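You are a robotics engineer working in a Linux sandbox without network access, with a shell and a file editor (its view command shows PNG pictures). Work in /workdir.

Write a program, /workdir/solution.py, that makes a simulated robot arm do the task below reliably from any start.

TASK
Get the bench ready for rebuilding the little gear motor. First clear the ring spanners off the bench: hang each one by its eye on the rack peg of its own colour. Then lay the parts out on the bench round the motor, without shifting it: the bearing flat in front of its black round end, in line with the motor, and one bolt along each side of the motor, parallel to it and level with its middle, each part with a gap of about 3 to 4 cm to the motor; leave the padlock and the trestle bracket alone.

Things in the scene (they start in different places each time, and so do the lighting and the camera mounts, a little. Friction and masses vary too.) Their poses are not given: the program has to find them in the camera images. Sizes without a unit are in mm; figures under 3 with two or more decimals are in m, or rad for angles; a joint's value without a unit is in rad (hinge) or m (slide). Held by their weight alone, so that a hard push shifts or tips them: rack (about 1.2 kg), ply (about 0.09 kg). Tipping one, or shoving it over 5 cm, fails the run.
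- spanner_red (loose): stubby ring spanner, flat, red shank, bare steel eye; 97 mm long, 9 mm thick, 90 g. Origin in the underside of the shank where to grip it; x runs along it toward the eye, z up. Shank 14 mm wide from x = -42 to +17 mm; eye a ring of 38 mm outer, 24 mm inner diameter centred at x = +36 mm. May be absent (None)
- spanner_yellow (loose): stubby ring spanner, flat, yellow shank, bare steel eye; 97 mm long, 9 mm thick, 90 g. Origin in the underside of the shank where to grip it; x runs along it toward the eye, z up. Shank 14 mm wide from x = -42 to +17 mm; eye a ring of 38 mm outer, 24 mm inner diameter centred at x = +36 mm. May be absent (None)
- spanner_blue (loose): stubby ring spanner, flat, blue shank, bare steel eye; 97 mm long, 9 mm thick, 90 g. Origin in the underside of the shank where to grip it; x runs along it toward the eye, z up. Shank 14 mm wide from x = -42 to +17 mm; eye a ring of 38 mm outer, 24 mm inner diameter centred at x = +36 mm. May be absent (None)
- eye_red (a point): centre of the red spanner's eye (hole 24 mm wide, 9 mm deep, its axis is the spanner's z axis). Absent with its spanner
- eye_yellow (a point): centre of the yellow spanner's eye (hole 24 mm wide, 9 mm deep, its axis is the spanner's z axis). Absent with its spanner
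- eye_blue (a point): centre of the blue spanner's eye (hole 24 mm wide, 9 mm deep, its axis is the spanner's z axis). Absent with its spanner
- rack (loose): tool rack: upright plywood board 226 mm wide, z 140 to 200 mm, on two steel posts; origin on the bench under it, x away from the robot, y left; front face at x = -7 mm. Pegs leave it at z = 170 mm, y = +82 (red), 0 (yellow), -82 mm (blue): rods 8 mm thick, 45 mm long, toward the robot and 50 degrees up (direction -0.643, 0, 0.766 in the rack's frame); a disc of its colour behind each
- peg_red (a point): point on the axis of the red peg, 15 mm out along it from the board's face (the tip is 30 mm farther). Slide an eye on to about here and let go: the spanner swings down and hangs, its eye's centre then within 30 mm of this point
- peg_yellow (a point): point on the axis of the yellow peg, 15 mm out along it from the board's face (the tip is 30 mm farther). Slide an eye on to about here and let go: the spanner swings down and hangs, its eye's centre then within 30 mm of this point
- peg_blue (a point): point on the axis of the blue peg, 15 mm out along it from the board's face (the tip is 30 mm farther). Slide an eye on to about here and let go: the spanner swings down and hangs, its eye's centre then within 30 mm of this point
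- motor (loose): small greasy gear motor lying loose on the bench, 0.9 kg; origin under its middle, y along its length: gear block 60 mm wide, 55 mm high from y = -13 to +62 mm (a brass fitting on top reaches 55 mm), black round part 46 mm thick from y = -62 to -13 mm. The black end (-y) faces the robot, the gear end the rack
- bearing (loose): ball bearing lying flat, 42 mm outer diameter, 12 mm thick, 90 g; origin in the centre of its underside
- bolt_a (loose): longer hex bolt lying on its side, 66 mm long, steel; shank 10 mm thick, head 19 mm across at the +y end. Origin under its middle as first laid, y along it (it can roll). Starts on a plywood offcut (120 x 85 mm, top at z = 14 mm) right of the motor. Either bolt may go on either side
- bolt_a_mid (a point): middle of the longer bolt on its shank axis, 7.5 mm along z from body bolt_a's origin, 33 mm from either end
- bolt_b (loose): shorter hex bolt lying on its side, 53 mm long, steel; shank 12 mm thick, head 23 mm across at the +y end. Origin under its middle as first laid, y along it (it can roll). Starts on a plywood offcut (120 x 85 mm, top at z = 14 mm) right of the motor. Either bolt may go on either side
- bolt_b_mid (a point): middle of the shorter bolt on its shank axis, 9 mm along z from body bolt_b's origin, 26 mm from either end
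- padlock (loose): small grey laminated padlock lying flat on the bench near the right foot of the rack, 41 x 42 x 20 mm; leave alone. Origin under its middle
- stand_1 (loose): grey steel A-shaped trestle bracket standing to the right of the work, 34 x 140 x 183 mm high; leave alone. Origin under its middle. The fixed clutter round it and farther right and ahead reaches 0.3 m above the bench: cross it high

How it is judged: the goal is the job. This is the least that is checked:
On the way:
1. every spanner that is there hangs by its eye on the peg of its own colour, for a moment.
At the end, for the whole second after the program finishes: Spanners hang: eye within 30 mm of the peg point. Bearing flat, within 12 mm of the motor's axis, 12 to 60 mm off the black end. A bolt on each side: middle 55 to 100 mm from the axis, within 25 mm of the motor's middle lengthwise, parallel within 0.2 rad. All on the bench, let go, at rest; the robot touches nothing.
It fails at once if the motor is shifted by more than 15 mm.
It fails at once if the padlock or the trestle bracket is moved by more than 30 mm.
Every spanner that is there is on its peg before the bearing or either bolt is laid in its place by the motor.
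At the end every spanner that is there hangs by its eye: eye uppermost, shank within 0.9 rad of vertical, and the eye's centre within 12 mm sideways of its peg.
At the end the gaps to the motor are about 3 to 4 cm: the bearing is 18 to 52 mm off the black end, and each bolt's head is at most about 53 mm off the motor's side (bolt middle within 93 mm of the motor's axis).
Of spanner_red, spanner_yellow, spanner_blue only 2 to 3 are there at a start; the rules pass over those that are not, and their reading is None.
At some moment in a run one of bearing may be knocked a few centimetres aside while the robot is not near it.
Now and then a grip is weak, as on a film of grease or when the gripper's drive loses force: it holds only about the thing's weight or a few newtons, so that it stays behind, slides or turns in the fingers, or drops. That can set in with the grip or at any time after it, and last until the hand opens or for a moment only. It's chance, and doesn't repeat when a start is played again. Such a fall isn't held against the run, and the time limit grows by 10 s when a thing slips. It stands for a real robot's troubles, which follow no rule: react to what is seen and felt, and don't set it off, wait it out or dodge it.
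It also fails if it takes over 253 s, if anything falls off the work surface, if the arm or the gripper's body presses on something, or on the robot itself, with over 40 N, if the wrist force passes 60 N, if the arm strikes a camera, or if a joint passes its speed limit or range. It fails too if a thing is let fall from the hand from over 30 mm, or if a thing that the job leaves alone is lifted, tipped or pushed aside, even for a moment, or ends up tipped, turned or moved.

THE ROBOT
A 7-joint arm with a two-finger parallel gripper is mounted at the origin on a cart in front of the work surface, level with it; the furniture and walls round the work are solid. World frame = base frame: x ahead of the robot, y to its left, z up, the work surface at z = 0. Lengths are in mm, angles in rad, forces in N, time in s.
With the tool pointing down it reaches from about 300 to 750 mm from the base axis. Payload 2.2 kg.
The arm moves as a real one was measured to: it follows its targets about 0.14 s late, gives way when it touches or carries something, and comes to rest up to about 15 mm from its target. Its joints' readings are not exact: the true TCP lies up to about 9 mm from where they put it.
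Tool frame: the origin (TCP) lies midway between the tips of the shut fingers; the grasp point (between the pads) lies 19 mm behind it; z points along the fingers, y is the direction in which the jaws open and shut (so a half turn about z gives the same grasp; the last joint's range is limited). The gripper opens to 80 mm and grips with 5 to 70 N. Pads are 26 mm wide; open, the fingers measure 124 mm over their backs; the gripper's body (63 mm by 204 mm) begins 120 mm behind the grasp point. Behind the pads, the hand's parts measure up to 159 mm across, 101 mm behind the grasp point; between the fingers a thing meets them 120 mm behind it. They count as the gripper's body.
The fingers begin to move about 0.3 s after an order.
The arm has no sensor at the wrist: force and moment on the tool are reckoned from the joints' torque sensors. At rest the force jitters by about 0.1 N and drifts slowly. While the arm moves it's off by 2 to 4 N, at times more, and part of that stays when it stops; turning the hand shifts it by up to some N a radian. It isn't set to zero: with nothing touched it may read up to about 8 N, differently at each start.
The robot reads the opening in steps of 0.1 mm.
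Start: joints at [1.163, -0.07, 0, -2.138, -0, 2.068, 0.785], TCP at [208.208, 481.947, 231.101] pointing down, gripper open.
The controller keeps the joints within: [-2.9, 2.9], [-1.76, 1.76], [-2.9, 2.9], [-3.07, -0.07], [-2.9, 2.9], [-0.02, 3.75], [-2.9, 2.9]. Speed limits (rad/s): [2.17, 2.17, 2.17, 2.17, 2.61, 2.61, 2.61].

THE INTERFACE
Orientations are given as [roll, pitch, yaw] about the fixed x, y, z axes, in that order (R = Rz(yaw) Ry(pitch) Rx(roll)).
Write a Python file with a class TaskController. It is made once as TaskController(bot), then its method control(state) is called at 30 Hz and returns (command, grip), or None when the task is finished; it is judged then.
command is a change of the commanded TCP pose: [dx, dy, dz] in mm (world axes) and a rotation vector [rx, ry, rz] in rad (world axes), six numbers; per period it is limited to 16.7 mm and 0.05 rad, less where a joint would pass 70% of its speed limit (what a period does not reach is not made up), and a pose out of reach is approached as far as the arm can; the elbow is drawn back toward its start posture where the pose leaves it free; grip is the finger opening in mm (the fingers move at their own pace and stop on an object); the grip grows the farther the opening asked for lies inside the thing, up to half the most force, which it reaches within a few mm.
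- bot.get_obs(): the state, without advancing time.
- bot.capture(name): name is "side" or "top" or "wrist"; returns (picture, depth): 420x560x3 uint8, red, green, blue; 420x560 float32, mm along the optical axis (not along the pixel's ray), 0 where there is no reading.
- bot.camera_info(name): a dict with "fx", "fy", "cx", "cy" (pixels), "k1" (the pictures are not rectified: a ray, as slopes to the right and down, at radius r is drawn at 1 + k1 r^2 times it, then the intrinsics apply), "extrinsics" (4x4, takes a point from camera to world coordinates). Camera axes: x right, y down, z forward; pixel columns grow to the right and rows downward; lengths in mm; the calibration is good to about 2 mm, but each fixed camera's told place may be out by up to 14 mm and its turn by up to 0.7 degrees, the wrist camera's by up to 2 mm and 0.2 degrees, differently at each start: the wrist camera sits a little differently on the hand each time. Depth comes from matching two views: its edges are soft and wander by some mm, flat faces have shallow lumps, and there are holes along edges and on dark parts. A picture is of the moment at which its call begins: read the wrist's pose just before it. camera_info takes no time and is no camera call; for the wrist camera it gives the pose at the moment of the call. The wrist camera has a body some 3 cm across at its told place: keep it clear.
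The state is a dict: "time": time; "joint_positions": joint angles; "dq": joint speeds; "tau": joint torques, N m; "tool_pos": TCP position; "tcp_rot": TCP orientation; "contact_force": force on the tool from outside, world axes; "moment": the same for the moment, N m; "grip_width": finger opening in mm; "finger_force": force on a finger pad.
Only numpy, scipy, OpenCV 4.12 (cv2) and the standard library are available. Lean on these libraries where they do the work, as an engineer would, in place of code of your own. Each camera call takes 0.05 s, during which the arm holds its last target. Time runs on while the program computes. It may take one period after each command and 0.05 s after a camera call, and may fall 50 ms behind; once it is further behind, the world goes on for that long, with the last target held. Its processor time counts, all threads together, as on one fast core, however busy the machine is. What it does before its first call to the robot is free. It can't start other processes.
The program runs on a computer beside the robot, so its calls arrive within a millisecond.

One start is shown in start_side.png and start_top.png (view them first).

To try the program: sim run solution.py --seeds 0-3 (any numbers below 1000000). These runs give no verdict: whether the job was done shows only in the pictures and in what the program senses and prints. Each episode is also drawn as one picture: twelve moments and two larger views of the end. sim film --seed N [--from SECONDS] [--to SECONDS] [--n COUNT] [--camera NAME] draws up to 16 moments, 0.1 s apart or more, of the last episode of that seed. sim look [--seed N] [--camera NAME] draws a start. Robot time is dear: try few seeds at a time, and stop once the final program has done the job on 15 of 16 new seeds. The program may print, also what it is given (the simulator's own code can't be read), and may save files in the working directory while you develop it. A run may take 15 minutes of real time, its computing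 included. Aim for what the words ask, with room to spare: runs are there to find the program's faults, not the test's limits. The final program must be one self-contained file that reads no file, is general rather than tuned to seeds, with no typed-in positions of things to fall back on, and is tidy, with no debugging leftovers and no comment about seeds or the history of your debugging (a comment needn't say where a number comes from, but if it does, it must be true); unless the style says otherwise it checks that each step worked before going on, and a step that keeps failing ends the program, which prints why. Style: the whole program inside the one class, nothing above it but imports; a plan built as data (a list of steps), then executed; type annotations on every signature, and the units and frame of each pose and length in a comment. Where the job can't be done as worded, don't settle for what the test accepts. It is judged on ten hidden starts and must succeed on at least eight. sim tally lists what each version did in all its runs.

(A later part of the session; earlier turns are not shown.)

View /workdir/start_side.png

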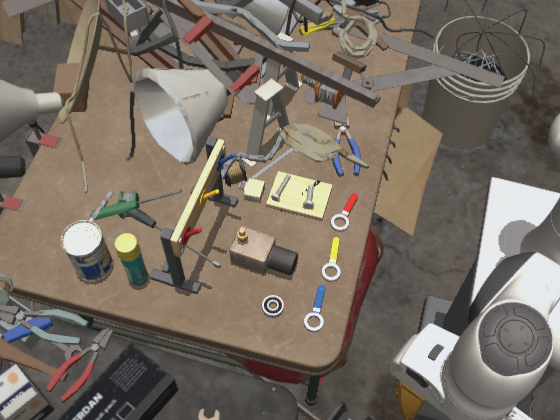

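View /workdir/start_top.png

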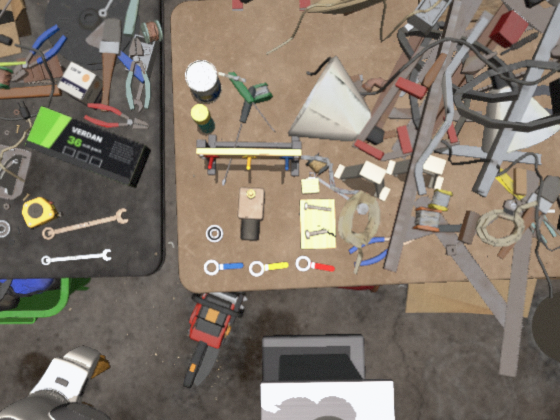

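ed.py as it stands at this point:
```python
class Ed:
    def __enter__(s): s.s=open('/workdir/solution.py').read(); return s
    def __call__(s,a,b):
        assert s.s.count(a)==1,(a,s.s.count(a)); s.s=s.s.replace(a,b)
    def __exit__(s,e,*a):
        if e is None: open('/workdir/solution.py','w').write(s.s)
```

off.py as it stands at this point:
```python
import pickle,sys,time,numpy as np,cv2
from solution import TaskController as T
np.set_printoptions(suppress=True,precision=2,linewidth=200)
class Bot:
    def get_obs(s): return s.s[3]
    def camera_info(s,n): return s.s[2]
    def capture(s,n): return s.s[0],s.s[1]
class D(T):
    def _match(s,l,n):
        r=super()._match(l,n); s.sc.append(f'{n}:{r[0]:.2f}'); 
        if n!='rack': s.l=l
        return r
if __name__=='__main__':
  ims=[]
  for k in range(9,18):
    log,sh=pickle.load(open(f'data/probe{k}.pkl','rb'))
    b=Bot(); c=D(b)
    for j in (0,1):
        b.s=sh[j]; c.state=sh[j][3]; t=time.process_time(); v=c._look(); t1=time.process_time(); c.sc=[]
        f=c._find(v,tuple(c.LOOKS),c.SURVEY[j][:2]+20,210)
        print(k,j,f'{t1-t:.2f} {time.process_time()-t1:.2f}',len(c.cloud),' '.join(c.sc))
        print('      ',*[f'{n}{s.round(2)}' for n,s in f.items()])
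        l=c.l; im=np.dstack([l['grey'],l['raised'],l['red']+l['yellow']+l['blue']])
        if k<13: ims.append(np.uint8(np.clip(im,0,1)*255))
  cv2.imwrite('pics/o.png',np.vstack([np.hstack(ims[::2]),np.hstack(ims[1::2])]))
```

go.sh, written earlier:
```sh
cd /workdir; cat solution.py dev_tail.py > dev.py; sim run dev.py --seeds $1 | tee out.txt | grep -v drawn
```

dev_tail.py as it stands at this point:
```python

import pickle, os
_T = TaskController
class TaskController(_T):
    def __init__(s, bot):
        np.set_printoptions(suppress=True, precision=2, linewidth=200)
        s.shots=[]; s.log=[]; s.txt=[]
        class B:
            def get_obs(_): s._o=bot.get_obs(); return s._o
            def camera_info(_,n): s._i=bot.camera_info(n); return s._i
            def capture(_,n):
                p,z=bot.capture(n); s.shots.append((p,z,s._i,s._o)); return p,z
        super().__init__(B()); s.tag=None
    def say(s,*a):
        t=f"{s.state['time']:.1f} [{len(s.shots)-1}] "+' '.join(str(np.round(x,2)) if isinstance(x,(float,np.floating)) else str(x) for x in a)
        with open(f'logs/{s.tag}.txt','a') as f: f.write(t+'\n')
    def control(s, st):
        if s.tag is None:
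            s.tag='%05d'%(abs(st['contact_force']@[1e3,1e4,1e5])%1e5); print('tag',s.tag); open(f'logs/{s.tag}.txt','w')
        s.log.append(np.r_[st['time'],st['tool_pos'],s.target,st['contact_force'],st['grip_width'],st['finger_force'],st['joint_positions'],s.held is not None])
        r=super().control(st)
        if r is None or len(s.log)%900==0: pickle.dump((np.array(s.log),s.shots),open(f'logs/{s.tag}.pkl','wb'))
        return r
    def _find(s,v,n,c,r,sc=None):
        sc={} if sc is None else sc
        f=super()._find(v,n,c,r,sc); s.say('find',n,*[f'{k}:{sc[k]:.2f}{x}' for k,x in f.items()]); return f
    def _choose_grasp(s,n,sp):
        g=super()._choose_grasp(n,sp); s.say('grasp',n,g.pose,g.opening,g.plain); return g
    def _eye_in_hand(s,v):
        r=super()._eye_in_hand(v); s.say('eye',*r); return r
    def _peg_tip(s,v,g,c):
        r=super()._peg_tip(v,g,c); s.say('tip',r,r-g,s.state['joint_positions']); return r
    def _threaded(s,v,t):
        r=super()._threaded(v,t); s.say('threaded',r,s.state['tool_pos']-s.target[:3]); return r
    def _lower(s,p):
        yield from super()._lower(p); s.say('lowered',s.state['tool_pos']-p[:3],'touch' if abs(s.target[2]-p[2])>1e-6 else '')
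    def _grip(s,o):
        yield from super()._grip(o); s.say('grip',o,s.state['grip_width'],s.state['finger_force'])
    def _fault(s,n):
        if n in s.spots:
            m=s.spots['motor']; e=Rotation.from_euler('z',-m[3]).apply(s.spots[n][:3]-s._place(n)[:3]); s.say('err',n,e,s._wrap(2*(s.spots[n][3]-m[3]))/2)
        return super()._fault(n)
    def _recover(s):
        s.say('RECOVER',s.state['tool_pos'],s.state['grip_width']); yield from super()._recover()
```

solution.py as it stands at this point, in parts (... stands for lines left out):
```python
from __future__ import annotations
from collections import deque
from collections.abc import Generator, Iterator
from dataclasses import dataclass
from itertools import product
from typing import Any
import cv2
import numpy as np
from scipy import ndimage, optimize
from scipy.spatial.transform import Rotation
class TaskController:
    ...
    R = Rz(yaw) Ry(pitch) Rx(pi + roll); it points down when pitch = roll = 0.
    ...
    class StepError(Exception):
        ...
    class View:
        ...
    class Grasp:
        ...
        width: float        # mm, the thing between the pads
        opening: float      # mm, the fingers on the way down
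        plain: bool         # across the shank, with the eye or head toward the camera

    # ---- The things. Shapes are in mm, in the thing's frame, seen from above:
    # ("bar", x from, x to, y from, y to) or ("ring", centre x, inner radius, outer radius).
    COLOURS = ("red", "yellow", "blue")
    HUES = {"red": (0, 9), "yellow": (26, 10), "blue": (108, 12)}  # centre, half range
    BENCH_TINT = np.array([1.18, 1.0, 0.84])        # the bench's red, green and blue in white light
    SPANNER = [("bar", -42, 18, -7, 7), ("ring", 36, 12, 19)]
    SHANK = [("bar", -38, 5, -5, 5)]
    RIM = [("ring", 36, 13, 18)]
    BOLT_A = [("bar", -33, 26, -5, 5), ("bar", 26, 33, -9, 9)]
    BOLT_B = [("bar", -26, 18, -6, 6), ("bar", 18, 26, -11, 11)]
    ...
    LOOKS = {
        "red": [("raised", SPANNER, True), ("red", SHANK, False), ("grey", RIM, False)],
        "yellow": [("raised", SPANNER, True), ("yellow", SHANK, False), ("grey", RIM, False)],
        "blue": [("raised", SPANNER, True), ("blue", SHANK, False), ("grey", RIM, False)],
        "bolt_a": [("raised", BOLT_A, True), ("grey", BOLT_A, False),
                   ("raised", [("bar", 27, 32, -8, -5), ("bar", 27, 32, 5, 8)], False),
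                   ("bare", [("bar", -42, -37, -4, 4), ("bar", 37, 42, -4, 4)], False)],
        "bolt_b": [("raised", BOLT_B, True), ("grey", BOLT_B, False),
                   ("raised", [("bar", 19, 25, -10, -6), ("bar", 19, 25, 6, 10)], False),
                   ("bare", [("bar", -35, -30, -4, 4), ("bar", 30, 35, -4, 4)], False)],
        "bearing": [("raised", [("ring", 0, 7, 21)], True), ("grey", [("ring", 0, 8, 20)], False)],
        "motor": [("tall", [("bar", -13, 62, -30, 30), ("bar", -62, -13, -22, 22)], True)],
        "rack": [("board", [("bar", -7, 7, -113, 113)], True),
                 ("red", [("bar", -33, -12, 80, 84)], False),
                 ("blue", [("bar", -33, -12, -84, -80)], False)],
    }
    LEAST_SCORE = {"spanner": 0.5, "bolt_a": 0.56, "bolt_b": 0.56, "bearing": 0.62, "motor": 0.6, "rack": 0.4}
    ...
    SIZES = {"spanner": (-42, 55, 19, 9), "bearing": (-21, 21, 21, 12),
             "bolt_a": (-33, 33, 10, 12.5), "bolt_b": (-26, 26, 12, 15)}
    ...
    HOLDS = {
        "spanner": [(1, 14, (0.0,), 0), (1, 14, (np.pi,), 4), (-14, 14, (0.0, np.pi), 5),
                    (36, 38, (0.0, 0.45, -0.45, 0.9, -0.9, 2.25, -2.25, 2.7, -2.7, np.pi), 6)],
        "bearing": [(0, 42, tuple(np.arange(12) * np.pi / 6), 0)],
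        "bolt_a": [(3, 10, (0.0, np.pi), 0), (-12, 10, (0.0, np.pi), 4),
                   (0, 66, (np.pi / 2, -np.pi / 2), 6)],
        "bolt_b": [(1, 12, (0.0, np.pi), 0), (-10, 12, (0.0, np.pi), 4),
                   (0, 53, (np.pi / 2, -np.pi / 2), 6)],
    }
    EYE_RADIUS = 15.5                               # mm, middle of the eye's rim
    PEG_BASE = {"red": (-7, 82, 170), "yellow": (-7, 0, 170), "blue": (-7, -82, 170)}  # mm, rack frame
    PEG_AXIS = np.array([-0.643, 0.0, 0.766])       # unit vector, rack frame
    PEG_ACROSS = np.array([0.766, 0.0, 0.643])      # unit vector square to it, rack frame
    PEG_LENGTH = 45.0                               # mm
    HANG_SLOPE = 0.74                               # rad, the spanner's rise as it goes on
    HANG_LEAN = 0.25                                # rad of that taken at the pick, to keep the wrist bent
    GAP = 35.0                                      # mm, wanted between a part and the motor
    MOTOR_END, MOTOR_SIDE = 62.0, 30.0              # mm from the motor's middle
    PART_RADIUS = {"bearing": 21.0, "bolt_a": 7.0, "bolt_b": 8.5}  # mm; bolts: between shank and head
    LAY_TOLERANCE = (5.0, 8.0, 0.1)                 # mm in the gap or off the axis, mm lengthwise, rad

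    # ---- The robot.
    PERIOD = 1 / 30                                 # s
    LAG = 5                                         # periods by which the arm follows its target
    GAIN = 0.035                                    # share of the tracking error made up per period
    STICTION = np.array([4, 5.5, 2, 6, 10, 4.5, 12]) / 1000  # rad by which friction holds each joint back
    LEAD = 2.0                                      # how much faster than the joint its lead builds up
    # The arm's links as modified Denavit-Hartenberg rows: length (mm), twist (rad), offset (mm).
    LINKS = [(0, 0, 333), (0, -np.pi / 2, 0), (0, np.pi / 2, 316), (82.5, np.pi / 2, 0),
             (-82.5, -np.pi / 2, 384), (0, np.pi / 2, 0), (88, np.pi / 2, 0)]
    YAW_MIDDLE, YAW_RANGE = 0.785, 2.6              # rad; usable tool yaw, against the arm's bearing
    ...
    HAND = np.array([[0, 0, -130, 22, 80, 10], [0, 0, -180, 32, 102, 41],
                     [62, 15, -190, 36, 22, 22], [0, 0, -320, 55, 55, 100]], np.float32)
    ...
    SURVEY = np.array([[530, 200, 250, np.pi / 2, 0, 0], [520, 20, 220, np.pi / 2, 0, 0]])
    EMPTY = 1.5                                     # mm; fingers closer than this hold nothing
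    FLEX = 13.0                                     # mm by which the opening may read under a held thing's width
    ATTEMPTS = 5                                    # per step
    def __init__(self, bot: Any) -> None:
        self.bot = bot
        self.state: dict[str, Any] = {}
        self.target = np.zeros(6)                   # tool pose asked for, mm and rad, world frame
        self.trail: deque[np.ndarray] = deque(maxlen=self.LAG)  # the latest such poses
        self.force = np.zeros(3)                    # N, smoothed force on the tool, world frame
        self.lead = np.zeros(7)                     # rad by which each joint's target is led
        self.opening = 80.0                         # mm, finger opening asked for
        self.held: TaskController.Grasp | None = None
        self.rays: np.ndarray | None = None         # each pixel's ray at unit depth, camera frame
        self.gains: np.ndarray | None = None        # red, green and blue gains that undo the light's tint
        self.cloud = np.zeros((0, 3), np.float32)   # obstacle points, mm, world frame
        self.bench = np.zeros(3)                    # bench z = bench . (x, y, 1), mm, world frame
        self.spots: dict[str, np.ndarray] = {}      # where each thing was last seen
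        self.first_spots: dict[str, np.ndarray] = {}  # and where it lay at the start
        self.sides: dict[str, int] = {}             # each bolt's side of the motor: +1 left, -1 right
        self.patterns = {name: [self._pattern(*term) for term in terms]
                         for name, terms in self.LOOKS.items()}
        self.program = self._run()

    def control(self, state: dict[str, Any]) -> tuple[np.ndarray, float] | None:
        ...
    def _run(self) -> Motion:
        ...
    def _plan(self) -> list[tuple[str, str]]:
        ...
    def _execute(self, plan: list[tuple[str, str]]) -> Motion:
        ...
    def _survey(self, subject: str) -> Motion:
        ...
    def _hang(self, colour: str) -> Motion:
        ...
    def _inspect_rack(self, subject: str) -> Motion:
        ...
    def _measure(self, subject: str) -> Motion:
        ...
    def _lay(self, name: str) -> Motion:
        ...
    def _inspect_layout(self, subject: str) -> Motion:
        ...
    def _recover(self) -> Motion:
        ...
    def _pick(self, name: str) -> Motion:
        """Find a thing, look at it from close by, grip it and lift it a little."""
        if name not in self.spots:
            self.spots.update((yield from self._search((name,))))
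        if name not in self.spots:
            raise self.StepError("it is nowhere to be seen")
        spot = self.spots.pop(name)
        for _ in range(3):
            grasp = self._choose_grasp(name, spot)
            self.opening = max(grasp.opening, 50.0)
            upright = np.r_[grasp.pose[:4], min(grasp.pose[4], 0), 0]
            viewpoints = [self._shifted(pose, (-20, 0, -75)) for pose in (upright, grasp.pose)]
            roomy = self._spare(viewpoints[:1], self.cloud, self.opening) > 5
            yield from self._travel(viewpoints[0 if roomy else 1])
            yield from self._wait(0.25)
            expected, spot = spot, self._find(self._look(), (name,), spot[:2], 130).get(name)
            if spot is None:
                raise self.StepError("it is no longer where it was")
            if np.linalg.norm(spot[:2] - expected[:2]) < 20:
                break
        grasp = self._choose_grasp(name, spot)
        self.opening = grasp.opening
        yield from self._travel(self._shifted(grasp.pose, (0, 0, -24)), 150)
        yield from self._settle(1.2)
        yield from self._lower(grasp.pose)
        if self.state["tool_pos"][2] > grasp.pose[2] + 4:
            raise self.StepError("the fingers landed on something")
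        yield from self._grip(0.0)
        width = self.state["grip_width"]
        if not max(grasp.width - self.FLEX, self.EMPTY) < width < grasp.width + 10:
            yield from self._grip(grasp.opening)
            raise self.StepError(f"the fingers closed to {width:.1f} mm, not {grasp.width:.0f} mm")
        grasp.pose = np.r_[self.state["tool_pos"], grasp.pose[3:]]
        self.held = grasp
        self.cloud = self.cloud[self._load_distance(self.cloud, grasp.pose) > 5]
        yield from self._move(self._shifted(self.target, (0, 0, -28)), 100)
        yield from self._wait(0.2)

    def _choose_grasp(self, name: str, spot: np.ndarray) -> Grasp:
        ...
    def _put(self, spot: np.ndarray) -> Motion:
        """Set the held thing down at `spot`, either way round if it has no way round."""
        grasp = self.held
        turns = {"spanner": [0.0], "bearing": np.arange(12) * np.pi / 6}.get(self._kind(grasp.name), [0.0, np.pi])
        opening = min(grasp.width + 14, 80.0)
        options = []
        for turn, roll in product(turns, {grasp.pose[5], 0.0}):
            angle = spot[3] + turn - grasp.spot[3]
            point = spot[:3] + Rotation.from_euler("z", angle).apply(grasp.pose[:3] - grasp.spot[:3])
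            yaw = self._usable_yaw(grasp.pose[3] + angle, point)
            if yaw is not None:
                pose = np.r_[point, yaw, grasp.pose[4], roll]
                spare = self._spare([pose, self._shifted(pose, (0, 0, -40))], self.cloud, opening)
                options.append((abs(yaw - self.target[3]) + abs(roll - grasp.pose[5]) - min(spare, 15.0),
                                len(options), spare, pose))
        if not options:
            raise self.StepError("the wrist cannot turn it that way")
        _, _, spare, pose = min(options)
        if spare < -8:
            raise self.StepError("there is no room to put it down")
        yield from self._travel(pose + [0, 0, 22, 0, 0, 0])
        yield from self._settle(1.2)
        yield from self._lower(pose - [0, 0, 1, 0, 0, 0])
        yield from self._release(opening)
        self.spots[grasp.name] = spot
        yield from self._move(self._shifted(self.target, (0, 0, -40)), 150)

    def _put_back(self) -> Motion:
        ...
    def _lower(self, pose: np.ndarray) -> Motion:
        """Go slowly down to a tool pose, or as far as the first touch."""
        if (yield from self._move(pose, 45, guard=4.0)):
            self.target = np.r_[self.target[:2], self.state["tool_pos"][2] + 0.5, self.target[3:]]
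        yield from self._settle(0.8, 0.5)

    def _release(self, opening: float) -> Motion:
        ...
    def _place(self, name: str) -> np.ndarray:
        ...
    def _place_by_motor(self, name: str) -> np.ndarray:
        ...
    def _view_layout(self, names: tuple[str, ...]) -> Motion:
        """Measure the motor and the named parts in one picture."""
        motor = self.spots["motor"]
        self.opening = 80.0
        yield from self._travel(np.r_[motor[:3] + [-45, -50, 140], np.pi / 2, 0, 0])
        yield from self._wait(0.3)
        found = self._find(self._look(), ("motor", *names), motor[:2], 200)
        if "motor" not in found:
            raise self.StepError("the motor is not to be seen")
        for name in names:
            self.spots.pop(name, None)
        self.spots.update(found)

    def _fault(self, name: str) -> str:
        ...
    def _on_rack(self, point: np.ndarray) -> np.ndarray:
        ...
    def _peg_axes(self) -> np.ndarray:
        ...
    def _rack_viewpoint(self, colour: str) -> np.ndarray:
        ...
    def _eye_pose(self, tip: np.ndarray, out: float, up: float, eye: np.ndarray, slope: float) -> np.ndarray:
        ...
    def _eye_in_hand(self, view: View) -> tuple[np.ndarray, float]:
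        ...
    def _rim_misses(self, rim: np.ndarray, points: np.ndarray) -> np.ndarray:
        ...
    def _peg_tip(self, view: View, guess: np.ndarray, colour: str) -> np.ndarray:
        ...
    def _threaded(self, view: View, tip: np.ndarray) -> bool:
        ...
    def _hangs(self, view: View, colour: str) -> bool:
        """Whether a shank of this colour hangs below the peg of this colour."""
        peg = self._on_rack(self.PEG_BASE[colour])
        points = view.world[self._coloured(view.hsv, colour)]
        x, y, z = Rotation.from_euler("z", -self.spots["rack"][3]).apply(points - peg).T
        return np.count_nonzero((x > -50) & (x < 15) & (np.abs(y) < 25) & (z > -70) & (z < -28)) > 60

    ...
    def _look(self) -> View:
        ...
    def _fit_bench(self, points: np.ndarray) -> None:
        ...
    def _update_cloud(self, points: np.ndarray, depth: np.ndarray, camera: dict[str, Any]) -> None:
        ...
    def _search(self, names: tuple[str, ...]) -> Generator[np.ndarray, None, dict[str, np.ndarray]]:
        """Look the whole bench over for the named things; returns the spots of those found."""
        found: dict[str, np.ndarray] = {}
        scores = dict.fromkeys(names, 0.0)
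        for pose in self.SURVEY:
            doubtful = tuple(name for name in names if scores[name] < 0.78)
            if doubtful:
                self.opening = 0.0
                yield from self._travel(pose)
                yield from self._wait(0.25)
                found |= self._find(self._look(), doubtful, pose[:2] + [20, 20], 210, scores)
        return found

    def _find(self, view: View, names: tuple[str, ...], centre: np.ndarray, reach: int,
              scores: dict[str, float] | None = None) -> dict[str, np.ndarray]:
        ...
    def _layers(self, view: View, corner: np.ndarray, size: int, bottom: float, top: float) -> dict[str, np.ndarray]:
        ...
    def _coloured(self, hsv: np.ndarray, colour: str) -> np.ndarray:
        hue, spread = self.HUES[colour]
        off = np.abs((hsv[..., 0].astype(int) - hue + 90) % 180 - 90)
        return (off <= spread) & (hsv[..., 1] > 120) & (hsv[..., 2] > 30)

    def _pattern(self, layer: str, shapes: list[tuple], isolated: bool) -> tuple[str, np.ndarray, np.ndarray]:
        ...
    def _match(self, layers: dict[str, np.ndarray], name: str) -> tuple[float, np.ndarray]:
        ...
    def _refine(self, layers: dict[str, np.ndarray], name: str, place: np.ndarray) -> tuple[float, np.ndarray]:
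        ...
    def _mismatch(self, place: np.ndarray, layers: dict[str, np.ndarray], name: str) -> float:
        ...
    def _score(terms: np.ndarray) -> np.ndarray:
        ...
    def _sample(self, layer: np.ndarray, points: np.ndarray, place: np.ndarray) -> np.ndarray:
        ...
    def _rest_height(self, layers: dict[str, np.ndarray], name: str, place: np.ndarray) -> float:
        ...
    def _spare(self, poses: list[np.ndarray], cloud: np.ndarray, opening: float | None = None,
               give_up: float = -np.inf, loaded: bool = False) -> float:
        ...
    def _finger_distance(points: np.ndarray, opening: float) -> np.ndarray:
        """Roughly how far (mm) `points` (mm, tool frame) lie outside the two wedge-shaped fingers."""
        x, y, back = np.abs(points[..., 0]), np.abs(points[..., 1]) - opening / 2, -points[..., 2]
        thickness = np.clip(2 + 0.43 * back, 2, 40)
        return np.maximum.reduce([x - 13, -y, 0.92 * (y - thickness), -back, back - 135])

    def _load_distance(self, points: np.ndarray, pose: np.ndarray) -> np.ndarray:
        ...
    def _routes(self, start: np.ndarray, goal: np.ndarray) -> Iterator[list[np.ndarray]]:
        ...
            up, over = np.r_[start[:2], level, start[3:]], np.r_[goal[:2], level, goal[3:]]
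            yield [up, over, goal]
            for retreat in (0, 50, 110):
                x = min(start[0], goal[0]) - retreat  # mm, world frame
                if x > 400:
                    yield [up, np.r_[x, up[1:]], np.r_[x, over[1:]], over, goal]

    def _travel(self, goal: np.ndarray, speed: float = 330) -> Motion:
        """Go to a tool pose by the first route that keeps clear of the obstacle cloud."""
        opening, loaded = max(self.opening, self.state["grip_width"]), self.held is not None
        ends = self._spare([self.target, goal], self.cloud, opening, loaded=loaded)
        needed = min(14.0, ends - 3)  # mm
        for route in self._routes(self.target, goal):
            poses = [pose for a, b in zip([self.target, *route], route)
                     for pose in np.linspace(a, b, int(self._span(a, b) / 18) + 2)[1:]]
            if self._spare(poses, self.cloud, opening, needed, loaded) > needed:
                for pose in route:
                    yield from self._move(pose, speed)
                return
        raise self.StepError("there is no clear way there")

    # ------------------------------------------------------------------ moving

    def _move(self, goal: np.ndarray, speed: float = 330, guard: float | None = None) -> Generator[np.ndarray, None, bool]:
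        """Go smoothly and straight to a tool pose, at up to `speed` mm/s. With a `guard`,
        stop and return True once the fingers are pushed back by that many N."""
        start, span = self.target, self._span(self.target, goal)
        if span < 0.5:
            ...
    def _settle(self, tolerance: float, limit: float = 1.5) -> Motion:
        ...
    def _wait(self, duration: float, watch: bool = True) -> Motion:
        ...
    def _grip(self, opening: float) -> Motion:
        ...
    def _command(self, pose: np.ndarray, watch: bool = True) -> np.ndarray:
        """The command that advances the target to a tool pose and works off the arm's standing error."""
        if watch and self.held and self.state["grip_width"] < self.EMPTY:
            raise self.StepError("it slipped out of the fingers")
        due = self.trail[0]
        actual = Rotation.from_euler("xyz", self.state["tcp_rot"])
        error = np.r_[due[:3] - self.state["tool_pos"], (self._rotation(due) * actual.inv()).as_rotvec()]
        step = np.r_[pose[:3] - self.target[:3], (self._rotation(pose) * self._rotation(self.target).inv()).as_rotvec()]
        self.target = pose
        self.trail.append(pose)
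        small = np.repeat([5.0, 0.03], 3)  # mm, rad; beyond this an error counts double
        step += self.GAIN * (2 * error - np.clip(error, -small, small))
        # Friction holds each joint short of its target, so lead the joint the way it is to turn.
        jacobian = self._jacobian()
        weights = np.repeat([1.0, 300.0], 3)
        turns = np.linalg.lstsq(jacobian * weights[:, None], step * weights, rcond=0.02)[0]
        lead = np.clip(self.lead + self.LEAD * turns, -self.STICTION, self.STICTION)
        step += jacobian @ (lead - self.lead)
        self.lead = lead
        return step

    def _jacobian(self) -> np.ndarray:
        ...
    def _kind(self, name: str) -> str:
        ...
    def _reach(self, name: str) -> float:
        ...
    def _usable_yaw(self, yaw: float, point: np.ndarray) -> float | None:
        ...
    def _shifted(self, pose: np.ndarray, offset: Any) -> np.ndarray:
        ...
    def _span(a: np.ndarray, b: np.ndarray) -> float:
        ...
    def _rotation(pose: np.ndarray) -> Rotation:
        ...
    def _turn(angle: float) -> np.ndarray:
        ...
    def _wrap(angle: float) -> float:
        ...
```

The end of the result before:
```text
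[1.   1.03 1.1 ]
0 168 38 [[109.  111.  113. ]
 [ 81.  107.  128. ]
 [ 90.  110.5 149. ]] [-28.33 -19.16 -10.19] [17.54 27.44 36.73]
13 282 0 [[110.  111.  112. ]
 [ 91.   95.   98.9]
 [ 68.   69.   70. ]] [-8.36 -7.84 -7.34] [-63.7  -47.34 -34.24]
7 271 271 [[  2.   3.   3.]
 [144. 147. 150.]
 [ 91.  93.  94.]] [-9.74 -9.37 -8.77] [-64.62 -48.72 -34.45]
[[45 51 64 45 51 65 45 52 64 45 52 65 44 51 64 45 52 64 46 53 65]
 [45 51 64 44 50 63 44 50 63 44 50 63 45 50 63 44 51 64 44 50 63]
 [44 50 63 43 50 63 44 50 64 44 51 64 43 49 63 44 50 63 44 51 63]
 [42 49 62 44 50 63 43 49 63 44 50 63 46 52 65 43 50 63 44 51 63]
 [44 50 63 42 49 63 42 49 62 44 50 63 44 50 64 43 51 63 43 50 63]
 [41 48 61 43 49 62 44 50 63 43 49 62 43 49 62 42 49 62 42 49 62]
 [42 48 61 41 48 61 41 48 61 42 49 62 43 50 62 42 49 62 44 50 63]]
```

```bash
cd /workdir; python3 - <<'E'
from ed import Ed
with Ed() as rep:
    rep('''HUES = {"red": (0, 9), "yellow": (26, 10), "blue": (108, 12)}  # centre, half range''',
        '''# Hue, its half range and the least saturation, on OpenCV's scales.
    HUES = {"red": (0, 8, 100), "yellow": (26, 10, 100), "blue": (108, 12, 65)}''')
    rep("hue, spread = self.HUES","hue, spread, saturation = self.HUES")
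    rep("(hsv[..., 1] > 120)","(hsv[..., 1] > saturation)")
    rep("(x > -50) & (x < 15)","(x > -50) & (x < 8)")
    rep("2 + 0.43 * back","2 + 0.48 * back")
    rep('''"bolt_a": 7.0, "bolt_b": 8.5}  # mm; bolts: between shank and head''','''"bolt_a": 8.5, "bolt_b": 9.5}  # mm; bolts: between shank and head''')
    a=rep.s.index("    def _travel("); b=rep.s.index("    # ------------------------------------------------------------------ moving")
    rep.s=rep.s[:a]+'''    def _travel(self, goal: np.ndarray, opening: float | None = None) -> Motion:
        """Go to a tool pose by the first route that keeps clear of the obstacle cloud, and set
        the fingers to `opening` mm: on the way if the hand starts out with room, else at the end."""
        opening = self.opening if opening is None else opening
        if self._spare([self.target], self.cloud, opening) > 14 or opening < self.opening:
            self.opening = opening
        widest, loaded = max(self.opening, self.state["grip_width"]), self.held is not None
        ends = np.array([self.target, goal])
        spare_at_ends = np.array([self._spare([end], self.cloud, widest, loaded=loaded) for end in ends])
        best, best_excess = None, -6.0
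        for route in self._routes(self.target, goal):
            excess = 0.0
            for pose in (pose for a, b in zip([self.target, *route], route)
                         for pose in np.linspace(a, b, int(self._span(a, b) / 15) + 2)[1:]):
                # Less room will do only close to an end that has less.
                needed = (spare_at_ends - 3 + 0.2 * np.linalg.norm(ends[:, :3] - pose[:3], axis=1)).min(initial=14)
                excess = min(excess, self._spare([pose], self.cloud, widest, loaded=loaded) - needed)
                if excess <= best_excess:
                    break
            else:
                best, best_excess = route, excess
                if excess == 0:
                    break
        if best is None:
            raise self.StepError("there is no clear way there")
        for pose in best:
            yield from self._move(pose)
        if self.opening != opening:
            yield from self._grip(opening)

'''+rep.s[b:]
    rep('''            self.opening = max(grasp.opening, 50.0)
''','')
    rep("self._spare(viewpoints[:1], self.cloud, self.opening) > 5","self._spare(viewpoints[:1], self.cloud, grasp.opening) > 5")
    rep("viewpoints[0 if roomy else 1])","viewpoints[0 if roomy else 1], grasp.opening)")
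    rep('''        self.opening = grasp.opening
        yield from self._travel(self._shifted(grasp.pose, (0, 0, -24)), 150)
        yield from self._settle(1.2)
''','''        yield from self._travel(self._shifted(grasp.pose, (0, 0, -42)), grasp.opening)
''')
    rep('''        yield from self._travel(pose + [0, 0, 22, 0, 0, 0])
        yield from self._settle(1.2)
        yield from self._lower(pose - [0, 0, 1, 0, 0, 0])''','''        yield from self._travel(pose + [0, 0, 32, 0, 0, 0])
        yield from self._lower(pose - [0, 0, 1, 0, 0, 0])''')
    rep('''        if (yield from self._move(pose, 45, guard=4.0)):''','''        yield from self._settle(5.0)
        if (yield from self._move(pose, 32, guard=4.0)):''')
    rep("self._shifted(self.target, (0, 0, -40)), 150)","self._shifted(self.target, (0, 0, -70)), 150)")
    rep("opening = min(grasp.width + 14, 80.0)","opening = min(grasp.width + 9, 80.0)")
    rep('''        for turn, roll in product(turns, {grasp.pose[5], 0.0}):''','''        rolls = (0.0, 0.12, -0.12) if grasp.name.startswith("bolt") and grasp.width < 20 else (0.0,)
        for turn, roll in product(turns, rolls):''')
    rep("abs(roll - grasp.pose[5]) - min","8 * abs(roll - grasp.pose[5]) - min")
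    rep('''        self.opening = 80.0
        yield from self._travel(np.r_[motor[:3] + [-45, -50, 140], np.pi / 2, 0, 0])''','''        yield from self._travel(np.r_[motor[:3] + [-45, -60, 140], np.pi / 2, 0, 0], 80.0)''')
    rep('''                self.opening = 0.0
                yield from self._travel(pose)''','''                yield from self._travel(pose, 0.0)''')
    rep("GAIN = 0.035","GAIN = 0.065")
    rep('''        small = np.repeat([5.0, 0.03], 3)  # mm, rad; beyond this an error counts double
        step += self.GAIN * (2 * error - np.clip(error, -small, small))
''','''        correction = self.GAIN * error
''')
    rep("step * weights, rcond","(step + 0.4 * correction) * weights, rcond")
    rep("step += jacobian @ (lead - self.lead)","step += correction + jacobian @ (lead - self.lead)")
s=open('dev_tail.py').read()
s=s.replace("        r=super().control(st)\n","        r=super().control(st)\n        s.log[-1]=np.r_[s.log[-1],r[0] if r else np.zeros(6),st['tcp_rot'],st['dq'],st['tau']]\n")
open('dev_tail.py','w').write(s)
E
cat >> go.sh <<'E'
if [ -n "$2" ]; then for t in $(grep -o 'tag [0-9]*' out.txt | cut -c5-); do echo == $t; grep -E "$2" logs/$t.txt; done; fi
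E
sh go.sh 0-3 'lowered|err|tip|threaded|motor|RECOVER|grasp b[oe]'
```

```text
seed 0: ran (109.12 s, 4.97 s of it while the program computed)
  peaks (forces smoothed over 0.04 s; joint_speed as a share of its limit): {'wrist_N': 7.93, 'joint_speed': 0.66}
  printed:
    tag 42466
    76.4 s, lay bolt_a, attempt 1: bolt_a is off by -1 mm along, 6 mm across, -0 mm up and -0.05 rad
    Done: the spanners hang and the parts lie round the motor.
seed 1: ran (104.21 s, 4.62 s of it while the program computed)
  peaks (forces smoothed over 0.04 s; joint_speed as a share of its limit): {'wrist_N': 5.53, 'joint_speed': 0.7}
  printed:
    tag 68261
    64.7 s, lay bolt_a, attempt 1: there is no clear way there
    74.3 s, lay bolt_a, attempt 2: there is no clear way there
    83.7 s, lay bolt_a, attempt 3: there is no clear way there
    93.1 s, lay bolt_a, attempt 4: there is no clear way there
    102.5 s, lay bolt_a, attempt 5: it slipped out of the fingers
    Stopped: 'lay bolt_a' failed 5 times
seed 2: ran (130.87 s, 5.34 s of it while the program computed)
  peaks (forces smoothed over 0.04 s; joint_speed as a share of its limit): {'wrist_N': 9.4, 'joint_speed': 0.72}
  printed:
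    tag 68487
    27.4 s, hang yellow, attempt 1: it slipped out of the fingers
    91.6 s, lay bolt_a, attempt 1: there is no clear way there
    Done: the spanners hang and the parts lie round the motor.
seed 3: ran (132.72 s, 5.49 s of it while the program computed)
  peaks (forces smoothed over 0.04 s; joint_speed as a share of its limit): {'wrist_N': 6.47, 'joint_speed': 0.7}
  printed:
    tag 08706
    78.7 s, lay bolt_a, attempt 1: it slipped out of the fingers
    100.4 s, lay bolt_a, attempt 2: bolt_a is off by -1 mm along, 7 mm across, -0 mm up and -0.05 rad
    Done: the spanners hang and the parts lie round the motor.
4 run
== 42466
2.2 [0] find ('red', 'yellow', 'blue', 'bolt_a', 'bolt_b', 'bearing', 'motor', 'rack') yellow:0.80[444.76 116.2    2.15   1.43] blue:0.83[440.11 238.33   1.62   1.52] bearing:0.88[528.47 256.51   2.14  -0.  ] motor:0.83[563.73 187.42   2.66   0.06] rack:0.75[687.48 159.96   3.61  -0.08]
10.0 [2] lowered [ 0.32 -0.51 -0.22] 
15.3 [4] tip [647.16 162.29 211.6 ] [-4.5  -0.6   3.52] [ 0.23 -0.02  0.07 -2.42 -0.58  2.81  1.68]
18.8 [6] threaded True [ 1.42  1.81 -0.94]
28.0 [8] lowered [-0.32 -0.62 -0.01] 
33.3 [10] tip [640.2   80.35 211.4 ] [-4.79 -0.81  3.33] [ 0.11 -0.1   0.04 -2.53 -0.45  2.89  1.43]
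36.8 [12] threaded True [ 2.05 -0.77 -0.85]
45.2 [17] find ('motor', 'bearing') motor:0.85[562.27 187.48   2.27   0.06] bearing:0.87[533.22 232.92   1.87  -0.  ]
45.2 [17] grasp bearing [533.22 232.92   6.29   1.57   0.25   0.  ] 60.0 False
46.5 [18] grasp bearing [533.21 232.87   9.8    1.61   0.5    0.  ] 60.0 False
51.5 [18] lowered [ 0.15 -0.24  0.17] 
57.5 [18] lowered [-0.03  0.65  0.38] 
60.5 [19] find ('motor', 'bearing') motor:0.85[562.23 187.56   2.23   0.06] bearing:0.90[444.75 177.99   1.55  -0.  ]
60.5 [19] err bearing [ 0.15 -2.31  0.01] -0.06
60.5 [19] grasp bolt_a [512.53  14.87  16.77   1.72   0.     0.  ] 28.0 True
61.8 [20] grasp bolt_a [511.99  16.75  16.64   1.72   0.     0.  ] 28.0 True
64.7 [20] lowered [ 0.26  0.22 -0.25] 
72.9 [20] lowered [-1.94 -0.61  2.58] 
76.4 [21] find ('motor', 'bolt_a') motor:0.85[561.85 187.59   2.24   0.06] bolt_a:0.83[555.65 266.54   1.84  -3.12]
76.4 [21] err bolt_a [-1.24  5.68 -0.03] -0.05
76.4 [21] RECOVER [513.29 127.54 143.41] 79.99
77.1 [21] grasp bolt_a [552.65 266.49   3.04   3.16   0.     0.  ] 28.0 True
79.1 [22] grasp bolt_a [552.55 268.99   3.74   3.17   0.     0.  ] 28.0 True
82.4 [22] lowered [0.17 0.23 0.45] 
86.8 [22] lowered [0.7  0.05 1.02] 
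90.3 [23] find ('motor', 'bolt_a') motor:0.85[561.99 187.57   2.23   0.06] bolt_a:0.81[557.62 258.94   1.9   -3.08]
90.3 [23] err bolt_a [-0.05 -1.99  0.01] -0.0
90.3 [23] grasp bolt_b [567.51   4.49  18.91   1.57   0.    -0.12] 30.0 True
92.5 [24] grasp bolt_b [567.43   5.85  18.76   1.59   0.    -0.12] 30.0 True
96.3 [24] lowered [ 0.28 -0.42 -0.24] 
102.9 [24] lowered [ 0.15 -0.38  0.74] 
106.5 [25] find ('motor', 'bolt_b') motor:0.85[562.22 187.65   2.25   0.06] bolt_b:0.80[566.9  110.28   2.65  -3.07]
106.5 [25] err bolt_b [-0.31 -3.01  0.01] 0.0
107.1 [26] find ('motor', 'bearing', 'bolt_a', 'bolt_b') motor:0.84[562.39 187.47   2.26   0.06] bearing:0.90[444.73 178.15   1.56  -0.  ] bolt_a:0.79[557.19 258.67   1.89  -3.09] bolt_b:0.82[566.44 110.42   2.66  -3.08]
107.1 [26] err bearing [-0.02 -1.68  0.01] -0.07
107.1 [26] err bolt_a [-0.58 -2.11  0.01] -0.01
107.1 [26] err bolt_b [-0.95 -2.65  0.01] -0.0
== 68261
2.2 [0] find ('red', 'yellow', 'blue', 'bolt_a', 'bolt_b', 'bearing', 'motor', 'rack') red:0.85[438.67 229.47   1.11   1.58] blue:0.86[434.96 123.88   1.52   1.47] bearing:0.90[533.68 261.2    1.81   0.07] motor:0.83[552.89 176.49   2.33  -0.04] rack:0.74[683.28 184.19   3.44   0.07]
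12.2 [2] lowered [-0.54 -0.42 -0.02] 
16.9 [4] tip [640.19 264.45 211.61] [-1.57  0.94  3.7 ] [ 0.52  0.03 -0.08 -2.35 -0.53  2.8   1.63]
20.5 [6] threaded True [ 1.75  0.34 -0.56]
28.2 [8] lowered [ 0.37 -0.55 -0.17] 
34.2 [10] tip [650.99 100.21 211.53] [-2.11  0.31  3.61] [ 0.14 -0.08  0.02 -2.53 -0.19  2.93  1.05]
37.7 [12] threaded True [ 2.27 -0.44 -0.86]
46.1 [17] find ('motor', 'bearing') motor:0.85[551.25 176.56   1.97  -0.03] bearing:0.89[512.46 237.55   1.34   0.04]
46.1 [17] grasp bearing [512.46 237.55   2.54   1.61   0.     0.  ] 60.0 False
47.4 [18] grasp bearing [513.15 237.62   3.18   1.62   0.     0.  ] 60.0 False
50.6 [18] lowered [ 0.26 -0.46  0.18] 
56.1 [18] lowered [-1.02  1.07  0.99] 
59.0 [19] find ('motor', 'bearing') motor:0.85[551.36 176.42   1.93  -0.03] bearing:0.89[429.75 178.09   0.92  -0.  ]
59.0 [19] err bearing [-3.61 -1.4  -0.02] 0.02
59.0 [19] grasp bolt_a [503.88   8.23  16.46   1.59   0.     0.  ] 28.0 True
60.4 [20] grasp bolt_a [502.76   9.75  16.34   1.58   0.     0.  ] 28.0 True
63.3 [20] lowered [ 0.36 -0.38 -0.08] 
64.7 [20] RECOVER [505.21  11.38  42.59] 6.56
67.6 [20] lowered [-1.33 -0.92  0.73] touch
69.1 [20] grasp bolt_a [503.88   8.23  16.46   1.59   0.     0.  ] 28.0 True
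69.7 [21] grasp bolt_a [503.31   7.76  16.35   1.59   0.     0.  ] 28.0 True
73.0 [21] lowered [ 0.27 -0.18 -0.08] 
74.3 [21] RECOVER [505.13   7.62  42.64] 6.56
77.1 [21] lowered [-1.19 -0.41  0.74] 
78.5 [21] grasp bolt_a [503.88   8.23  16.46   1.59   0.     0.  ] 28.0 True
79.1 [22] grasp bolt_a [503.31   7.87  16.35   1.61   0.     0.  ] 28.0 True
82.3 [22] lowered [ 0.42  0.13 -0.07] 
83.7 [22] RECOVER [505.29   7.95  42.74] 6.56
86.5 [22] lowered [-1.58 -0.54  0.75] touch
88.0 [22] grasp bolt_a [503.88   8.23  16.46   1.59   0.     0.  ] 28.0 True
88.6 [23] grasp bolt_a [503.07   7.73  16.37   1.6    0.     0.  ] 28.0 True
91.8 [23] lowered [ 0.64  0.09 -0.11] 
93.1 [23] RECOVER [505.3    7.82  42.74] 6.56
95.9 [23] lowered [-1.6  -0.51  0.73] touch
97.3 [23] grasp bolt_a [503.88   8.23  16.46   1.59   0.     0.  ] 28.0 True
97.9 [24] grasp bolt_a [503.37   7.6   16.38   1.6    0.     0.  ] 28.0 True
101.3 [24] lowered [ 0.3   0.13 -0.09] 
102.5 [24] RECOVER [505.04   7.7   34.06] 1.01
== 68487
2.2 [0] find ('red', 'yellow', 'blue', 'bolt_a', 'bolt_b', 'bearing', 'motor', 'rack') red:0.85[438.89 122.62   0.95   1.42] blue:0.84[437.28 235.47   0.55   1.44] bearing:0.88[531.64 252.85   1.55   0.08] motor:0.83[560.46 183.36   2.11  -0.14] rack:0.76[680.14 160.17   3.54  -0.07]
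9.9 [2] lowered [ 0.39 -0.64 -0.23] 
14.7 [4] tip [645.94 245.05 210.83] [-3.93  0.62  2.82] [ 0.43  0.07  0.02 -2.29 -0.61  2.73  1.82]
18.2 [6] threaded True [ 0.98  2.   -0.61]
26.2 [8] lowered [-0.15 -0.37 -0.46] 
27.4 [8] RECOVER [446.94  22.53  21.48] 0.81
39.0 [12] lowered [ 0.38 -0.25 -0.37] 
43.9 [14] tip [640.12 163.05 210.78] [-4.17  0.43  2.77] [ 0.11 -0.04  0.19 -2.45 -0.58  2.83  1.67]
47.4 [16] threaded True [ 1.43  1.49 -0.86]
56.5 [18] lowered [-0.07 -0.37  0.03] 
61.6 [20] tip [634.29  81.1  210.55] [-4.42  0.29  2.55] [ 0.1  -0.12  0.05 -2.56 -0.42  2.9   1.39]
64.2 [22] threaded True [ 2.92 -2.69 -1.27]
70.1 [25] find ('motor', 'bearing') motor:0.85[558.55 183.32   1.76  -0.13] bearing:0.85[556.94 235.85   1.53   0.  ]
70.1 [25] grasp bearing [556.94 235.85   8.96   1.57   0.5    0.  ] 60.0 False
72.4 [26] grasp bearing [557.65 236.54  10.47   1.62   0.5    0.  ] 60.0 False
77.4 [26] lowered [ 0.71 -0.33  0.48] 
82.7 [26] lowered [-0.85 -0.14  1.26] 
85.6 [27] find ('motor', 'bearing') motor:0.84[558.41 183.28   1.75  -0.13] bearing:0.91[443.05 199.78   0.5   -0.  ]
85.6 [27] err bearing [1.48 1.42 0.01] 0.13
85.6 [27] grasp bolt_a [511.37   7.11  16.18   1.33   0.     0.  ] 28.0 True
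87.0 [28] grasp bolt_a [509.69   8.08  15.93   1.34   0.     0.  ] 28.0 True
90.3 [28] lowered [ 0.36 -0.68  0.17] 
91.6 [28] RECOVER [511.17   8.96  41.87] 4.24
94.6 [28] lowered [-1.2  -0.56  0.57] 
96.1 [28] grasp bolt_a [511.37  32.11  16.18   1.33   0.     0.  ] 28.0 True
96.7 [29] grasp bolt_a [514.9   30.84  16.03   1.33   0.     0.  ] 28.0 True
100.0 [29] lowered [-0.45 -0.13  0.02] 
108.3 [29] lowered [-1.27 -1.    3.95] 
112.3 [30] find ('motor', 'bolt_a') motor:0.85[558.4  183.44   1.77  -0.14] bolt_a:0.82[567.06 260.07   1.57   2.95]
112.3 [30] err bolt_a [-2.01  3.59 -0.03] -0.05
112.3 [30] grasp bolt_b [573.21  12.46  20.31   1.68   0.    -0.24] 30.0 True
115.0 [31] grasp bolt_b [572.53  13.27  19.84   1.69   0.    -0.24] 30.0 True
118.2 [31] lowered [ 0.3  -0.47  0.25] 
124.6 [31] lowered [ 0.16 -0.22  0.77] 
127.9 [32] find ('motor', 'bolt_b') motor:0.85[558.86 182.97   1.78  -0.13] bolt_b:0.83[547.83 106.14   1.99   3.01]
127.9 [32] err bolt_b [-0.79 -3.12  0.  ] 0.0
128.8 [33] find ('motor', 'bearing', 'bolt_a', 'bolt_b') motor:0.85[558.59 183.19   1.75  -0.14] bearing:0.90[443.35 199.47   0.43  -0.  ] bolt_a:0.82[567.23 259.85   1.51   2.96] bolt_b:0.82[548.   105.96   1.96   3.01]
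128.8 [33] err bearing [1.62 0.39 0.02] 0.14
128.8 [33] err bolt_a [-1.92  3.62 -0.03] -0.05
128.8 [33] err bolt_b [ 0.06 -3.45  0.01] 0.0
== 08706
2.2 [0] find ('red', 'yellow', 'blue', 'bolt_a', 'bolt_b', 'bearing', 'motor', 'rack') red:0.85[443.07 231.29   2.56   1.58] blue:0.86[437.95 122.94   2.97   1.48] bearing:0.89[521.3  261.48   3.07  -0.  ] motor:0.83[549.91 177.86   3.65  -0.11] rack:0.76[675.78 159.71   4.75   0.01]
11.9 [2] lowered [-0.5  -0.44 -0.02] 
17.2 [4] tip [636.33 240.64 212.83] [-2.89 -0.79  3.61] [ 0.45  0.01 -0.02 -2.37 -0.58  2.78  1.71]
20.7 [6] threaded True [ 2.12 -0.06 -0.77]
29.1 [8] lowered [ 0.61 -0.07 -0.15] 
34.3 [10] tip [636.91 158.39 212.18] [-2.94 -1.05  2.96] [ 0.07 -0.07  0.2  -2.5  -0.46  2.88  1.47]
37.8 [12] threaded True [ 1.52  1.31 -0.87]
45.7 [14] lowered [ 0.19 -0.16 -0.21] 
51.7 [16] tip [637.87  76.26 212.63] [-2.6  -1.17  3.41] [ 0.04 -0.12  0.09 -2.58 -0.25  2.94  1.14]
55.2 [18] threaded True [ 1.93 -0.34 -0.88]
60.8 [21] find ('motor', 'bearing') motor:0.84[548.9  177.68   3.09  -0.09] bearing:0.89[488.55 259.98   2.21   0.02]
60.8 [21] grasp bearing [488.55 259.98   3.41   1.59   0.     0.  ] 60.0 False
62.2 [22] grasp bearing [489.58 260.7    4.17   1.66   0.     0.  ] 60.0 False
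65.2 [22] lowered [ 0.39 -0.51 -0.39] 
70.5 [22] lowered [-0.87  0.79  0.77] 
73.4 [23] find ('motor', 'bearing') motor:0.85[548.92 177.76   3.06  -0.1 ] bearing:0.89[430.87 187.62   2.11   0.04]
73.4 [23] err bearing [-0.44 -1.84  0.  ] 0.14
73.4 [23] grasp bolt_a [510.85   7.12  17.86   1.5    0.     0.  ] 28.0 True
74.7 [24] grasp bolt_a [509.8    8.71  17.43   1.48   0.     0.  ] 28.0 True
77.6 [24] lowered [ 0.38 -0.18 -0.28] 
78.7 [24] RECOVER [512.32   9.89  32.96] 1.11
83.4 [26] grasp bolt_a [513.22   6.95  17.99   1.49   0.     0.  ] 28.0 True
84.8 [27] grasp bolt_a [512.18   8.9   17.45   1.49   0.     0.  ] 28.0 True
88.2 [27] lowered [ 0.51 -0.48 -0.29] 
96.4 [27] lowered [-1.85 -0.26  2.41] 
100.4 [28] find ('motor', 'bolt_a') motor:0.84[548.69 177.8    3.09  -0.1 ] bolt_a:0.82[556.01 258.13   2.77   2.99]
100.4 [28] err bolt_a [-0.75  7.16 -0.03] -0.05
100.4 [28] RECOVER [499.32 116.71 143.77] 79.99
101.2 [28] grasp bolt_a [553.05 258.59   3.97   2.99   0.     0.  ] 28.0 True
103.6 [29] grasp bolt_a [552.98 259.53   4.48   2.99   0.     0.  ] 28.0 True
106.6 [29] lowered [ 0.57 -0.42  0.22] 
111.0 [29] lowered [-0.23 -0.29  1.02] 
115.0 [30] find ('motor', 'bolt_a') motor:0.84[548.63 177.98   3.08  -0.1 ] bolt_a:0.84[555.48 249.11   2.78   3.03]
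115.0 [30] err bolt_a [-0.56 -2.04  0.  ] -0.01
115.0 [30] grasp bolt_b [564.35  12.73  18.16   1.33   0.     0.  ] 30.0 True
117.0 [31] grasp bolt_b [564.34  14.29  17.74   1.34   0.     0.  ] 30.0 True
120.1 [31] lowered [-0.47  0.13  0.03] 
127.0 [31] lowered [0.09 0.3  0.91] 
130.3 [32] find ('motor', 'bolt_b') motor:0.84[548.83 177.73   3.08  -0.1 ] bolt_b:0.82[542.7  103.42   3.43   3.03]
130.3 [32] err bolt_b [ 1.68 -0.05  0.01] -0.01
130.9 [33] find ('motor', 'bearing', 'bolt_a', 'bolt_b') motor:0.85[548.74 177.6    3.07  -0.1 ] bearing:0.90[430.89 187.58   2.11  -0.04] bolt_a:0.83[555.83 248.7    2.74   3.03] bolt_b:0.78[542.4  103.62   3.41   3.03]
130.9 [33] err bearing [-0.27 -1.33  0.  ] 0.05
130.9 [33] err bolt_a [ 0.26 -2.05  0.01] -0.02
130.9 [33] err bolt_b [0.76 0.25 0.01] -0.02
```

```bash
cd /workdir; cat > a3.py <<'E'
from off import *
from scipy.spatial.transform import Rotation
L,sh=pickle.load(open('logs/68261.pkl','rb'))
b=Bot(); c=D(b); c.sc=[]
for k in range(21):
    b.s=sh[k]; c.state=sh[k][3]; t=c.state['time']; c.held=bool(L[np.searchsorted(L[:,0],t-.01),22]) or None
    v=c._look()
    near=(np.linalg.norm(v.tool,axis=1)<200)&(v.tool[:,2]<-15)&(abs(v.tool[:,1])<70)&(abs(v.tool[:,0])<40)
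    P=c.cloud; m=(P[:,0]<610)&(P[:,0]>380)&(P[:,1]>-25)&(P[:,1]<350)&(P[:,2]>100)
    print(k,t,c.held,len(P),near.sum(),v.tool[near][:3].ravel(),m.sum())
print(P[m])
L,sh=pickle.load(open('logs/42466.pkl','rb'))
cv2.imwrite('pics/s.png',np.hstack([cv2.resize(sh[k][0][130:290,200:330,::-1],None,fx=4,fy=4,interpolation=cv2.INTER_CUBIC) for k in (20,22,24)]))
E
python3 a3.py
```

View /workdir/pics/s.png

```text
0 2.2333 None 4726 0 [] 0
1 5.3917 None 9146 0 [] 0
2 7.5833 None 9478 0 [] 0
3 13.5167 True 9537 11 [ 39.65 -15.97 -15.14  39.65 -15.45 -15.14  39.68  12.19 -15.36] 0
4 16.9333 True 10667 15 [ 39.61  12.19 -15.05  39.62  12.71 -15.12  39.61  13.23 -15.05] 0
5 18.95 True 10398 7 [ 39.62 -15.47 -15.05  39.62 -14.95 -15.05  39.65 -14.4  -15.17] 0
6 20.4667 True 10388 261 [ 39.8    2.35 -15.84  39.77   2.86 -15.72  39.61  11.66 -15.07] 0
7 22.95 None 10971 0 [] 0
8 25.0667 None 11029 0 [] 0
9 29.55 True 10778 1111 [ 39.81 -15.85 -15.8   39.71 -15.4  -15.37  39.86 -14.77 -15.98] 0
10 34.1667 True 12962 29 [ 39.7  -16.46 -15.3   39.63 -14.41 -15.02  39.62  12.2  -15.07] 0
11 36.1833 True 13083 43 [ 39.69 -15.42 -15.29  39.69 -14.89 -15.32  39.72 -14.35 -15.43] 0
12 37.7 True 13001 294 [ 39.73 -15.91 -15.49  39.8  -15.34 -15.75  39.69 -13.33 -15.32] 0
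13 40.1833 None 13619 0 [] 0
14 40.9333 None 13624 0 [] 0
15 43.15 None 13203 0 [] 0
16 44.6833 None 13368 0 [] 0
17 46.1083 None 13756 0 [] 0
18 47.3917 None 13897 0 [] 0
19 59.0 None 13811 0 [] 0
20 60.3917 None 14453 195 [-33.66   9.51 -15.19 -34.45   8.33 -15.04 -34.08   8.93 -15.57] 0
[]
```

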